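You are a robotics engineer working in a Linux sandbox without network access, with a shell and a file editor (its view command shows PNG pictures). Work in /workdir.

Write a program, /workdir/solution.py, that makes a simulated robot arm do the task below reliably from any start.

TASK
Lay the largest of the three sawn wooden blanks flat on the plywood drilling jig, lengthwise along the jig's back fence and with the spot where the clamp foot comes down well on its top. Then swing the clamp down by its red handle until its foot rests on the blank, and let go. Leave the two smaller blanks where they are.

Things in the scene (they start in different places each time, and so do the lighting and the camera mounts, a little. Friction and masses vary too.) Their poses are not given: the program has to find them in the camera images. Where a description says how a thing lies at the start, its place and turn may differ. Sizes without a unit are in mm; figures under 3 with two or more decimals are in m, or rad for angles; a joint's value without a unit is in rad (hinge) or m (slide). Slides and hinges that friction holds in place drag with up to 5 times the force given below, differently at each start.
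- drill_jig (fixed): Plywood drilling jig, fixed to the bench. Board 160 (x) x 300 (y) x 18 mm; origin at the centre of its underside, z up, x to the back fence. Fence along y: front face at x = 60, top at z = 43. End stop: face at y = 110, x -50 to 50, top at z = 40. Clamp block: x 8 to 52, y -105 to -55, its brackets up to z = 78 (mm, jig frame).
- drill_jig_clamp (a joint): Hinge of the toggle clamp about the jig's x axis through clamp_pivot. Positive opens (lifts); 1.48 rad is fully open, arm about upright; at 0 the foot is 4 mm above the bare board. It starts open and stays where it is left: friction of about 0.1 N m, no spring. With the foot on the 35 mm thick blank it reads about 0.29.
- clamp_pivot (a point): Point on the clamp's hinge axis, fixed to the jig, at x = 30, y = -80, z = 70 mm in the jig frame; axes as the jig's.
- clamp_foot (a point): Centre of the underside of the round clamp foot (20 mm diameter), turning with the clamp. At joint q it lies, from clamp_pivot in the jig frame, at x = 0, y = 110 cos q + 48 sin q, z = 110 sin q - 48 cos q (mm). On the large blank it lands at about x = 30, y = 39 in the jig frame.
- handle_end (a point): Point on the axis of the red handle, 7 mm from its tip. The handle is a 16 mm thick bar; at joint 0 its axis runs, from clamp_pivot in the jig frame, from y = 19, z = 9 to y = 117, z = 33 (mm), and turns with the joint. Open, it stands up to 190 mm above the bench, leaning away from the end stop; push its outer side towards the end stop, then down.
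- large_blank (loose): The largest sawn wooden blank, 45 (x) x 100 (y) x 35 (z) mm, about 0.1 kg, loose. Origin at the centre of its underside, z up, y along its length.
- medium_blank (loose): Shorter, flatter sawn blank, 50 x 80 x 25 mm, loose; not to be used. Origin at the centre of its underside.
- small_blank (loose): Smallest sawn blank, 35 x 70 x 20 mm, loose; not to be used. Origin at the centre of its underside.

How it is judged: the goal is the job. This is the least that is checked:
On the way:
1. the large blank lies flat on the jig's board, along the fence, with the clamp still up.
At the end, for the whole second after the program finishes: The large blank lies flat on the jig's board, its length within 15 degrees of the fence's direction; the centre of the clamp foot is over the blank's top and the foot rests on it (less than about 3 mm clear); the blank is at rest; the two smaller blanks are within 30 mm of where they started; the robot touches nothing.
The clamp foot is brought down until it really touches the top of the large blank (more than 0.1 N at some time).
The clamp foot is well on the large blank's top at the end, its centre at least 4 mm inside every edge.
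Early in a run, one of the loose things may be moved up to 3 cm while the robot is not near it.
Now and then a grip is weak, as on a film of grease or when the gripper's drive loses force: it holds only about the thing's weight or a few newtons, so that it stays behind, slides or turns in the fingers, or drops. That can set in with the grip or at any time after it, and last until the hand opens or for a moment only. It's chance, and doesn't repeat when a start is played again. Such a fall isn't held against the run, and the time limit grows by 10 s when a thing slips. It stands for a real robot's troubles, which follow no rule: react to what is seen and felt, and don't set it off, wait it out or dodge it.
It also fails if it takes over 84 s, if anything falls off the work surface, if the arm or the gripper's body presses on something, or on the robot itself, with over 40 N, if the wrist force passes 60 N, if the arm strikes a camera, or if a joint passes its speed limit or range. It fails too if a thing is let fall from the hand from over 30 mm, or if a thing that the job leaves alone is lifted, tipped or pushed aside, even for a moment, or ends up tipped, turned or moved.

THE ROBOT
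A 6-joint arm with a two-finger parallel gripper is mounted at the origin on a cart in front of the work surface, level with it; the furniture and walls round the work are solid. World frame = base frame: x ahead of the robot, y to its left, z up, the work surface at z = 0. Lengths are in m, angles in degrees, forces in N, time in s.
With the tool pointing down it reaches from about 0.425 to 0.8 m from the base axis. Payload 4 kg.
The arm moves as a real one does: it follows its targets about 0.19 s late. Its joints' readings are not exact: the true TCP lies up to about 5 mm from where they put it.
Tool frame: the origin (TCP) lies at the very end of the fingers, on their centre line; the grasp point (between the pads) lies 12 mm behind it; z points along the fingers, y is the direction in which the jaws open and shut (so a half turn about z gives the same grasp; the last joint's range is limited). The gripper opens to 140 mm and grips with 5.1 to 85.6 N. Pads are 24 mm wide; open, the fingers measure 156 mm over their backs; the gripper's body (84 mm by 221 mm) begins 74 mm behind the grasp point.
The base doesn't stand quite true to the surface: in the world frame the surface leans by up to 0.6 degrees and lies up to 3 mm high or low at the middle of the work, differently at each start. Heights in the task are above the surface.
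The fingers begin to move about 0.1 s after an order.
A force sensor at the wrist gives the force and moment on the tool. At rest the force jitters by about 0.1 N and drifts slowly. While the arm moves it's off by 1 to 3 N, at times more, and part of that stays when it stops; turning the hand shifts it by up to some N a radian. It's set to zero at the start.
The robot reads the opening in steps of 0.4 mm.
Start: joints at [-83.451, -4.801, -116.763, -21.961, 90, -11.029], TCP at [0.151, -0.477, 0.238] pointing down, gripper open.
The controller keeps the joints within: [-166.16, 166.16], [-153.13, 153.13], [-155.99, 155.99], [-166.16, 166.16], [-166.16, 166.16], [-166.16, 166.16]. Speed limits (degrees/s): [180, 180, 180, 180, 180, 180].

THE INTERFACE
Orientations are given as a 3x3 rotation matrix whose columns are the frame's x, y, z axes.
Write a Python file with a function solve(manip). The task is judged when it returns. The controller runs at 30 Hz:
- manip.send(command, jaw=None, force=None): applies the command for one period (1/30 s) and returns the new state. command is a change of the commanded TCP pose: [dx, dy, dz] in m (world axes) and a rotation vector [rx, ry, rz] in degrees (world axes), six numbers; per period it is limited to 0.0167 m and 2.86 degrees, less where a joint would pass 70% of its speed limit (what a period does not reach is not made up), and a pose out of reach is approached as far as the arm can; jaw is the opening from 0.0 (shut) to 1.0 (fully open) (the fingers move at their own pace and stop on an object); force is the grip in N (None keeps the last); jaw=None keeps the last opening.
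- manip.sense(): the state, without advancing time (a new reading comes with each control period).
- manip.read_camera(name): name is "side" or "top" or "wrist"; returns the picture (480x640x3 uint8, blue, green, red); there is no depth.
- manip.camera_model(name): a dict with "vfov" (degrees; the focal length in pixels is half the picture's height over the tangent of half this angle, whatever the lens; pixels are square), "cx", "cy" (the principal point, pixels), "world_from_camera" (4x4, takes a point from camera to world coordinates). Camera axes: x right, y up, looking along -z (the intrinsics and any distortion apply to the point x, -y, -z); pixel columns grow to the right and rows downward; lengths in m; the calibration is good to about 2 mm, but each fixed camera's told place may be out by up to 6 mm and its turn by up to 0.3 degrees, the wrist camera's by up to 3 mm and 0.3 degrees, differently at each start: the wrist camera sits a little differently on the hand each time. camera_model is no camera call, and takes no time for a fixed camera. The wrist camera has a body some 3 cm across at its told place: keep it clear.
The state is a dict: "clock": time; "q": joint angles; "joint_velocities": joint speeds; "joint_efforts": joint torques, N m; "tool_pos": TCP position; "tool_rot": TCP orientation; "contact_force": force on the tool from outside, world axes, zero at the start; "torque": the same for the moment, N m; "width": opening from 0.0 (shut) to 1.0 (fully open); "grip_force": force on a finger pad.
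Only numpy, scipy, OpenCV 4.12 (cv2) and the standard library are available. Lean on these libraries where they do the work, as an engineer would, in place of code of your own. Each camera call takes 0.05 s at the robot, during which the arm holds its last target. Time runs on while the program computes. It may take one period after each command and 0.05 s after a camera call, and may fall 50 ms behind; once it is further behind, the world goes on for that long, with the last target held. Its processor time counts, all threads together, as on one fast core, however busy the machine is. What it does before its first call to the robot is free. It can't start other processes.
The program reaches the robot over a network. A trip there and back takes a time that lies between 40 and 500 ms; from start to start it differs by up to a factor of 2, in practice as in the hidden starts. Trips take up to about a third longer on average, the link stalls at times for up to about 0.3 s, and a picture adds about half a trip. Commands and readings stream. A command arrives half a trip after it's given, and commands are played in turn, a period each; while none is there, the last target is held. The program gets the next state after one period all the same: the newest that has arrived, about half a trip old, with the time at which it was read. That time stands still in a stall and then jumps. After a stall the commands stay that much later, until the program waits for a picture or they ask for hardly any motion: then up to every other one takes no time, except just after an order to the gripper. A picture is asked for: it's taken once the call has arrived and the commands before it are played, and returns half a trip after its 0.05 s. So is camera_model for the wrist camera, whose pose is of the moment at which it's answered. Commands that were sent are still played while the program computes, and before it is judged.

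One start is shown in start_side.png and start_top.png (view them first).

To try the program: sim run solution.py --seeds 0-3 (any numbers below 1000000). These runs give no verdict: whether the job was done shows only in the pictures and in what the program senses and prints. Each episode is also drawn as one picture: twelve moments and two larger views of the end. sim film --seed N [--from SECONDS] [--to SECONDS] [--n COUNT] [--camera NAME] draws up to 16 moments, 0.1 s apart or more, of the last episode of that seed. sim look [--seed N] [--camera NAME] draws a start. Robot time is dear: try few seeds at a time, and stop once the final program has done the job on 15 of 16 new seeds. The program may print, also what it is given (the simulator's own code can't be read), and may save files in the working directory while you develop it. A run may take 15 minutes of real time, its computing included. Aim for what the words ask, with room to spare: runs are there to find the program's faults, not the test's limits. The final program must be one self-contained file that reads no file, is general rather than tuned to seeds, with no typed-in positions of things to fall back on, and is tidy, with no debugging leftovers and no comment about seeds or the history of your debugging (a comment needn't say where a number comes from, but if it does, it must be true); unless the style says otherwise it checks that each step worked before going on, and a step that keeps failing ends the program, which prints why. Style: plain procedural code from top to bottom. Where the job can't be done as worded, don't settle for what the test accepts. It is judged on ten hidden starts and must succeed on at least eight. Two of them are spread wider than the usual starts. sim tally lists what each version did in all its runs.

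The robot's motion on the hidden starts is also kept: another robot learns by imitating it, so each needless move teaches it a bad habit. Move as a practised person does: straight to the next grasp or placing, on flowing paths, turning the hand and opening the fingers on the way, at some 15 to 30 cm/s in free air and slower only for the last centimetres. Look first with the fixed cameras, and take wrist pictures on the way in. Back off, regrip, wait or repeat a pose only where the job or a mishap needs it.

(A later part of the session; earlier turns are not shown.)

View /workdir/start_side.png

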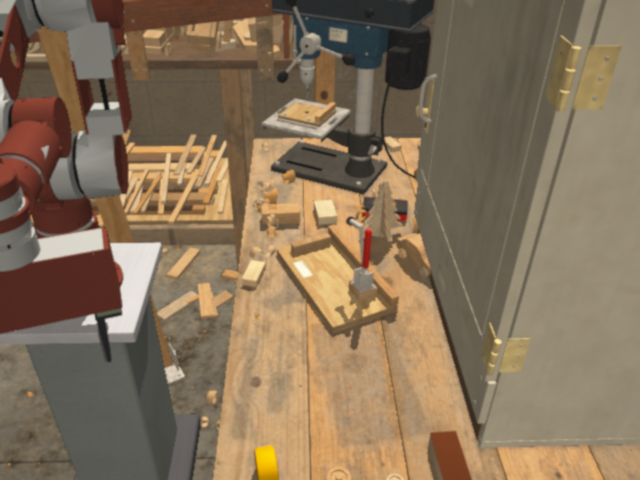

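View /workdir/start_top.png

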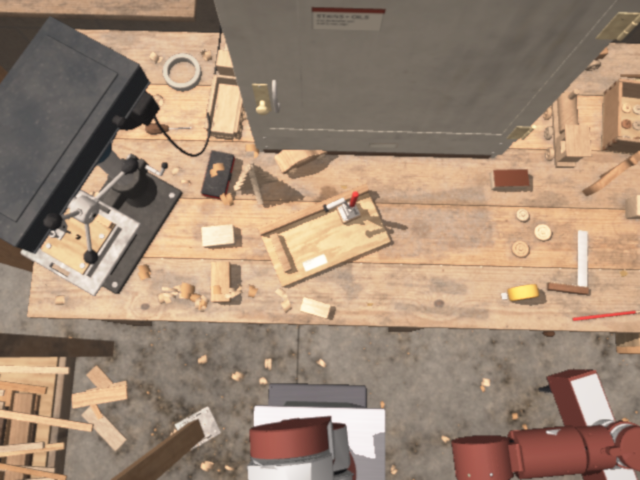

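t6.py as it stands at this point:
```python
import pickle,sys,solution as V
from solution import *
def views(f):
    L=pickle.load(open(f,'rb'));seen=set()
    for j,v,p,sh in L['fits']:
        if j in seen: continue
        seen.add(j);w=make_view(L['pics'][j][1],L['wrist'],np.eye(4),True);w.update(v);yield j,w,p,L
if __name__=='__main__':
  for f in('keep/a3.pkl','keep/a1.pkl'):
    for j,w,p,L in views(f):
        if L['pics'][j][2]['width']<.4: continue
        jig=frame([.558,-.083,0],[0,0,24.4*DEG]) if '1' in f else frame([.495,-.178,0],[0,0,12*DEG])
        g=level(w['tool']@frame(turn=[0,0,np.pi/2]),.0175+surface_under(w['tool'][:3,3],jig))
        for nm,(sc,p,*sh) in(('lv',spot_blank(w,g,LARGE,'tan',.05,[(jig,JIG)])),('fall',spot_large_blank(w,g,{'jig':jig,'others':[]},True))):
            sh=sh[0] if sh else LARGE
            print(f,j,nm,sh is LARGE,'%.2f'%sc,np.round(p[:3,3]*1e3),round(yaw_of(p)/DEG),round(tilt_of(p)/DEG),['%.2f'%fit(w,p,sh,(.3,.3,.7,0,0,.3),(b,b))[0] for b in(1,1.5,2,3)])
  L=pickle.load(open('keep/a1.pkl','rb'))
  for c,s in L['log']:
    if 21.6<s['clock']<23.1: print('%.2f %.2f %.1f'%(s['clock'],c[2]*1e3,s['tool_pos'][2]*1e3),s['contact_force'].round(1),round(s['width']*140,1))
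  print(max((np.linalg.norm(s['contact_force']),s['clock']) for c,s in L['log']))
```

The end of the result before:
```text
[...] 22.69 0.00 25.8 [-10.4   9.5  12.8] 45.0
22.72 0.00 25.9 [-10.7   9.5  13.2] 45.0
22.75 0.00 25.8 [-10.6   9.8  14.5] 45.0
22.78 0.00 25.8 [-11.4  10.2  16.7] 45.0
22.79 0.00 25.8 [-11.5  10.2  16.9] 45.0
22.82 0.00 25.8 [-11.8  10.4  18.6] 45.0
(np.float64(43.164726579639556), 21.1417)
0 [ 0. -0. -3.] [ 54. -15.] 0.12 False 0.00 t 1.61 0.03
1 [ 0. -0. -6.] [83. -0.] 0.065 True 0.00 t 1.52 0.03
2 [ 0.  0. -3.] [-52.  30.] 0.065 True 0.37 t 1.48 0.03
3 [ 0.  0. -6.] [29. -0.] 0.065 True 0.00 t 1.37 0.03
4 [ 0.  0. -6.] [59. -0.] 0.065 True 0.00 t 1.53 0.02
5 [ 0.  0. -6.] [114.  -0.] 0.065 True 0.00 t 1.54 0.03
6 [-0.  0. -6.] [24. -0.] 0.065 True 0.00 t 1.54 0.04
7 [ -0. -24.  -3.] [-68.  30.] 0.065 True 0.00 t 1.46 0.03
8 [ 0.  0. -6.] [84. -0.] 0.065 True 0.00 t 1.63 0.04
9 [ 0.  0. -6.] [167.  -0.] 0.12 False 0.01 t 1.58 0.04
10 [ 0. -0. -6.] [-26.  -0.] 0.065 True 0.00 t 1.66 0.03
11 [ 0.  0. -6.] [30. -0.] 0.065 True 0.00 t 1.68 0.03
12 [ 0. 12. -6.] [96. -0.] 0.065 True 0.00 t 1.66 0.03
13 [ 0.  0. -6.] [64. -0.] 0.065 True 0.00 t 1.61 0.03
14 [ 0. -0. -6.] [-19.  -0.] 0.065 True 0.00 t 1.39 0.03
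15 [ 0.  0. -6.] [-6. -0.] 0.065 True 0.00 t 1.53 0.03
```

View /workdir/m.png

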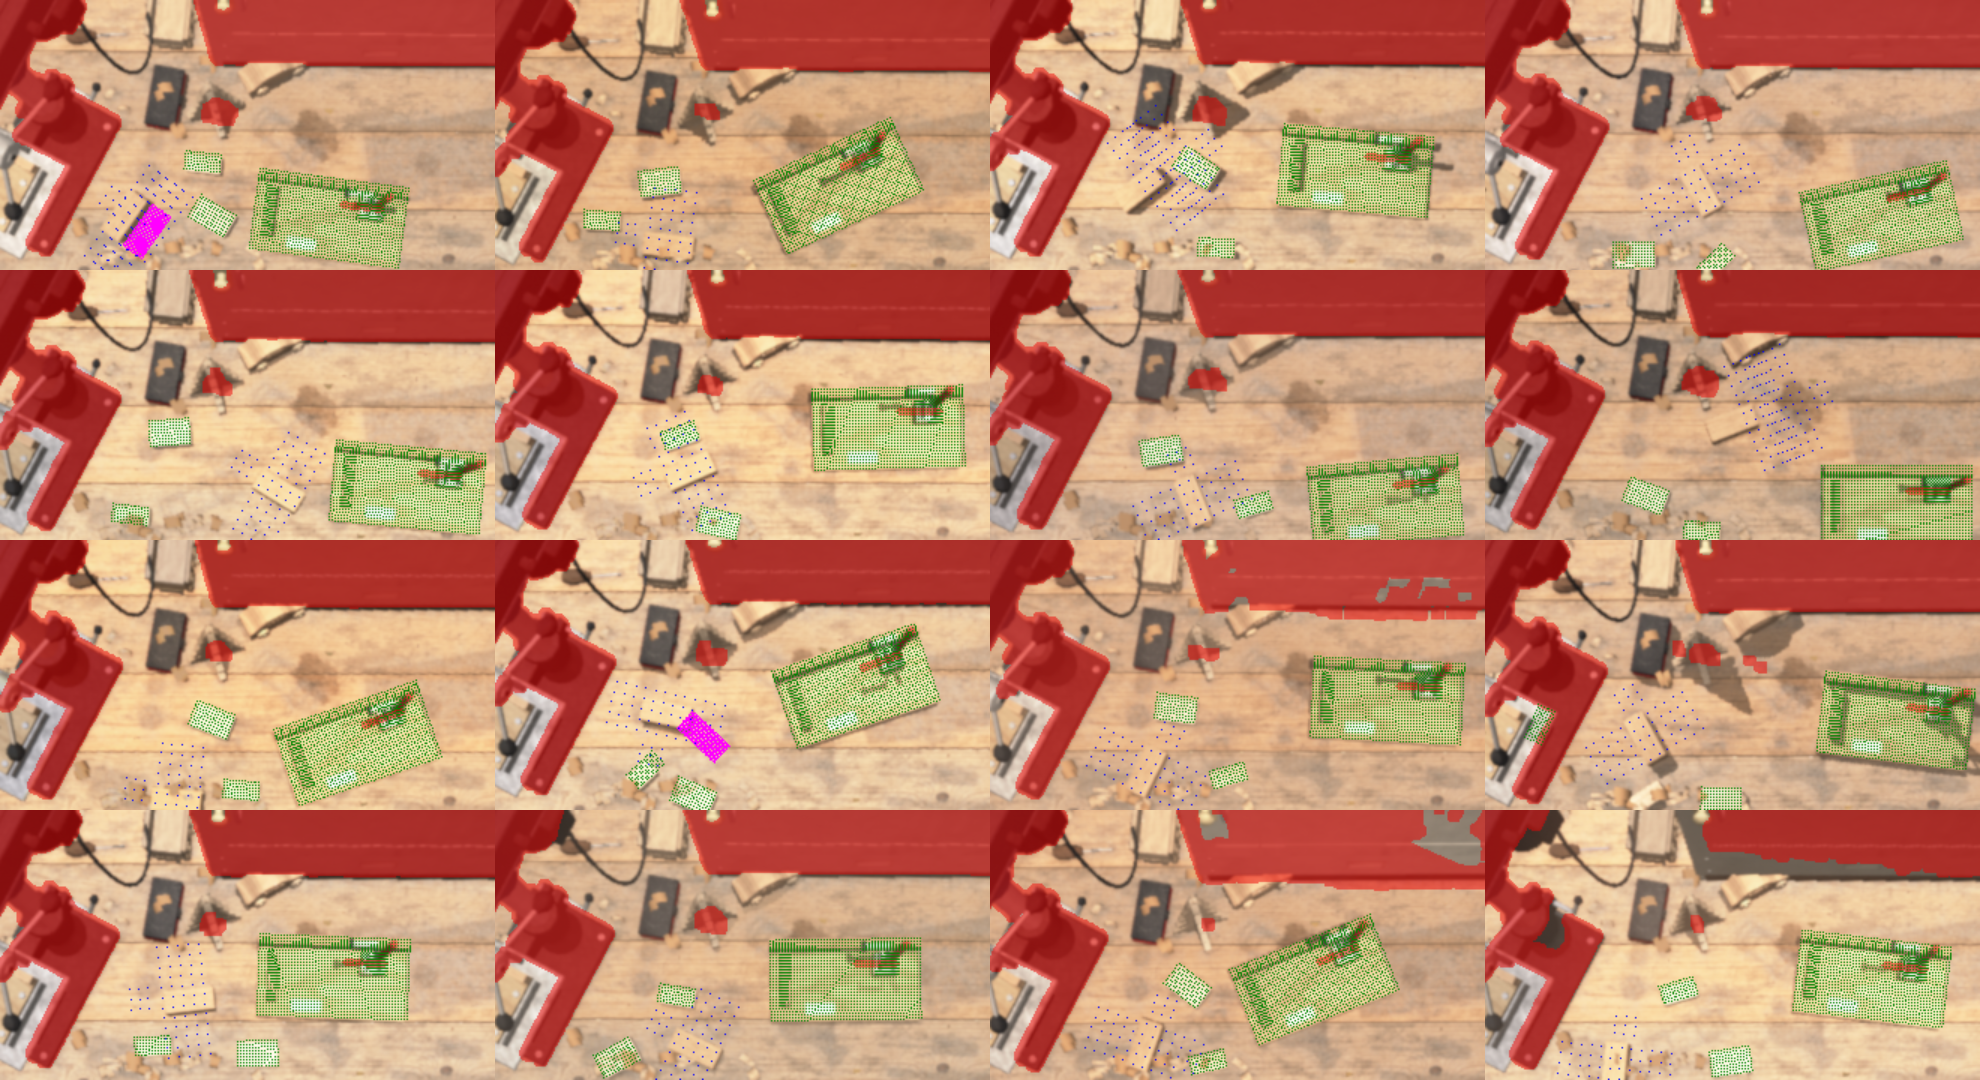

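```bash
cd /workdir; cat > t7.py <<'E'
from t6 import *
L=pickle.load(open('keep/a1.pkl','rb'));jig=frame([.558,-.083,0],[0,0,24.4*DEG])
for c,s in L['log']:
    if 20.9<s['clock']<21.45 or 36.65<s['clock']<37.1: print('%.2f'%s['clock'],np.round(apply(inv(jig),s['tool_pos'])*1e3,1),(s['contact_force']@jig[:3,:3]).round(1),(s['torque']@jig[:3,:3]).round(2),round(s['grip_force']))
def feats(w,p):
    a,b,h=LARGE[0][1]
    r=rectify(w,'tone',p@frame([-a+.003,-b+.004,h]),.0007,(56,132))
    g=cv2.GaussianBlur(r[...,0],(0,0),1.0);gx,gy=abs(cv2.Sobel(cv2.blur(g,(1,7)),-1,1,0)),abs(cv2.Sobel(cv2.blur(g,(7,1)),-1,0,1))
    c=cv2.GaussianBlur(r[...,1],(0,0),3)
    P=visible_edges(w,p,LARGE);top=P[abs(P[:,:,2]-h).max(1)<1e-6]
    sd=[]
    for ax,v in((0,a),(0,-a),(1,b),(1,-b)):
        q=top[abs(top[:,:,ax]-v).max(1)<1e-6];sd.append(edge_scores(w,p[None],q,2)[0] if len(q) else 0)
    return 'grain %.2f mad %.3f n %d'%(np.median(gx)/np.median(gy),np.median(abs(c-np.median(c))),len(top)),np.round(sd,2)
for f in('keep/a3.pkl','keep/a1.pkl'):
    for j,w,p,L in views(f):
        if L['pics'][j][2]['width']<.4: continue
        jig=frame([.558,-.083,0],[0,0,24.4*DEG]) if '1' in f else frame([.495,-.178,0],[0,0,12*DEG])
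        g=level(w['tool']@frame(turn=[0,0,np.pi/2]),.0175+surface_under(w['tool'][:3,3],jig))
        R=[]
        for st in outline_guesses(w,LARGE,'tan',g[:3,3],.08,.00125,8):
            _,p=fit(w,st,LARGE,(1.5,1.5,2,0,0,2),(3,3,2),80);R.append(fit(w,p,LARGE,(.6,.6,1.5,0,0,.6),(2,2,2),80))
        for sc,p in sorted(R,key=lambda x:-x[0])[:3]: print(f,j,'%.2f'%sc,np.round(p[:3,3]*1e3),round(yaw_of(p)/DEG),*feats(w,p))
E
OMP_NUM_THREADS=1 python3 t7.py
```

```text
20.93 [26.  46.6 96.7] [-3.6 10.2 -1. ] [0.09 0.03 0.1 ] 20
20.98 [25.8 46.2 89.2] [-2.9 10.5 -1.3] [ 0.07 -0.01  0.1 ] 20
21.02 [25.3 46.  84.2] [-3.1 11.1 -1.1] [0.08 0.04 0.11] 20
21.05 [25.  45.9 79.7] [-3.6 11.2 -1.6] [0.09 0.08 0.1 ] 20
21.08 [26.4 46.6 76.4] [-8.5 27.2 14.1] [ 1.58  0.44 -0.04] 20
21.12 [28.7 47.3 74.3] [-7.2 29.5 17.4] [ 1.45  0.55 -0.03] 20
21.14 [30.8 47.9 72.7] [-3.5 36.4 23. ] [ 1.92 -0.02  0.18] 20
21.18 [32.9 47.7 70.9] [-1.6 33.1 22. ] [ 1.52 -0.26  0.43] 20
21.21 [33.1 46.7 67.7] [ 1.2 18.8  5.4] [ 0.83 -0.53  0.09] 20
21.25 [27.8 45.3 58.7] [-5.4 11.3 -4.1] [0.21 0.14 0.12] 20
21.28 [23.9 45.  52. ] [-5.6  9.2 -6.5] [-0.06  0.38  0.09] 20
21.32 [23.4 45.9 47.4] [-4.6 11.4 -3.7] [0.14 0.14 0.1 ] 20
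21.36 [24.6 46.2 45.6] [-2.8 12.2 -1.7] [ 0.21 -0.03  0.11] 20
21.39 [25.4 45.7 44.2] [-2.6 12.  -0.5] [ 0.17 -0.1   0.11] 20
21.41 [25.4 45.2 43.4] [-2.9 10.6 -0.1] [ 0.08 -0.04  0.1 ] 20
21.42 [25.4 44.9 43. ] [-2.8 10.9  0. ] [ 0.04 -0.    0.1 ] 20
36.68 [25.3 44.9 87.9] [-3.2 10.5  0.5] [0.1  0.02 0.1 ] 20
36.72 [25.2 45.  82.8] [-2.5 11.  -0.9] [0.1  0.02 0.11] 20
36.73 [25.2 45.  81.5] [-2.7 11.4 -0.7] [0.09 0.03 0.11] 20
36.73 [25.2 45.  81.5] [-2.7 11.4 -0.7] [0.09 0.03 0.11] 20
36.74 [25.2 45.  79. ] [-2.7 11.2 -0.9] [0.08 0.03 0.1 ] 20
36.77 [25.  45.  74.1] [-3.9 14.   1.4] [0.21 0.21 0.11] 20
36.81 [26.4 46.1 70.3] [-2.  16.  -1.6] [ 0.64 -0.3   0.21] 20
36.89 [24.5 44.4 59. ] [-5.5 10.  -2.2] [-0.03  0.14  0.1 ] 20
36.94 [24.  44.8 53.2] [-3.8 12.  -1.9] [0.07 0.07 0.1 ] 20
36.98 [24.5 45.4 50.2] [-3.5 12.7 -0.6] [ 0.16 -0.01  0.11] 20
37.00 [24.6 45.4 48.2] [-2.7 12.1 -0.5] [ 0.21 -0.05  0.11] 20
37.00 [24.6 45.4 48.2] [-2.7 12.1 -0.5] [ 0.21 -0.05  0.11] 20
37.03 [24.5 44.9 45.7] [-4.1 11.2 -0.9] [0.09 0.03 0.11] 20
37.07 [24.3 44.4 43.6] [-4.1 10.4 -1.5] [0.   0.06 0.1 ] 20
keep/a3.pkl 2 0.63 [566. 176.  11.] 119 grain 2.08 mad 0.004 n 14 [0.59 0.59 0.53 0.78]
keep/a3.pkl 2 0.51 [594. 132.  14.] 28 grain 1.10 mad 0.023 n 14 [0.44 0.63 0.28 0.79]
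keep/a3.pkl 2 0.50 [550. 167.  12.] 119 grain 1.92 mad 0.005 n 14 [0.53 0.51 0.35 0.6 ]
keep/a3.pkl 5 0.57 [593.  78.  20.] 89 grain 0.45 mad 0.036 n 14 [0.66 0.71 0.5  0.79]
keep/a3.pkl 5 0.54 [534.  54.  19.] 0 grain 2.07 mad 0.047 n 14 [0.39 0.76 0.36 0.59]
keep/a3.pkl 5 0.53 [563.  80.  21.] 89 grain 0.39 mad 0.023 n 14 [0.56 0.58 0.75 0.4 ]
keep/a3.pkl 8 0.63 [529. 386.   9.] 2 grain 2.42 mad 0.048 n 14 [0.45 0.8  0.6  0.65]
keep/a3.pkl 8 0.55 [529. 358.  16.] 1 grain 2.48 mad 0.046 n 14 [0.51 0.83 0.34 0.7 ]
keep/a3.pkl 8 0.43 [538. 357.  19.] -1 grain 2.50 mad 0.043 n 14 [0.52 0.46 0.51 0.65]
keep/a3.pkl 11 0.62 [542. 370.  15.] -1 grain 2.48 mad 0.045 n 14 [0.66 0.85 0.12 0.69]
keep/a3.pkl 11 0.62 [542. 370.  15.] -1 grain 2.48 mad 0.045 n 14 [0.66 0.85 0.12 0.69]
keep/a3.pkl 11 0.57 [542. 340.  16.] 1 grain 2.64 mad 0.049 n 8 [0.7  0.86 0.15 0.  ]
keep/a1.pkl 2 0.67 [461. 244.  11.] 174 grain 2.03 mad 0.031 n 12 [0.7  0.68 0.57 0.64]
keep/a1.pkl 2 0.67 [461. 244.  13.] 174 grain 2.02 mad 0.031 n 12 [0.7  0.68 0.57 0.64]
keep/a1.pkl 2 0.55 [464. 274.  14.] 174 grain 1.41 mad 0.042 n 14 [0.54 0.55 0.21 0.72]
keep/a1.pkl 3 0.74 [462. 245.  13.] 174 grain 2.28 mad 0.009 n 14 [0.76 0.72 0.74 0.73]
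keep/a1.pkl 3 0.70 [461. 243.  17.] 174 grain 2.26 mad 0.009 n 14 [0.73 0.7  0.7  0.69]
keep/a1.pkl 3 0.62 [461. 236.  17.] 173 grain 2.11 mad 0.010 n 14 [0.73 0.67 0.28 0.64]
keep/a1.pkl 6 0.59 [564. -32.  35.] 24 grain 2.04 mad 0.025 n 14 [0.64 0.55 0.64 0.43]
keep/a1.pkl 6 0.52 [571. -29.  33.] 24 grain 2.29 mad 0.025 n 14 [0.82 0.21 0.65 0.33]
keep/a1.pkl 6 0.48 [556. -37.  32.] 23 grain 2.03 mad 0.029 n 14 [0.47 0.4  0.65 0.41]
keep/a1.pkl 7 0.68 [494. 132.  15.] 24 grain 2.25 mad 0.026 n 14 [0.65 0.7  0.64 0.73]
keep/a1.pkl 7 0.48 [499. 118.  13.] 25 grain 2.04 mad 0.026 n 14 [0.53 0.63 0.1  0.88]
keep/a1.pkl 7 0.48 [505.  55.  14.] 114 grain 2.92 mad 0.089 n 5 [0.77 0.   0.   0.56]
keep/a1.pkl 10 0.58 [564. -31.  34.] 25 grain 1.98 mad 0.025 n 14 [0.67 0.49 0.64 0.39]
keep/a1.pkl 10 0.50 [569. -28.  35.] 24 grain 2.29 mad 0.024 n 14 [0.76 0.24 0.62 0.27]
keep/a1.pkl 10 0.49 [573. -50.  39.] 25 grain 2.03 mad 0.018 n 14 [0.68 0.51 0.07 0.58]
```

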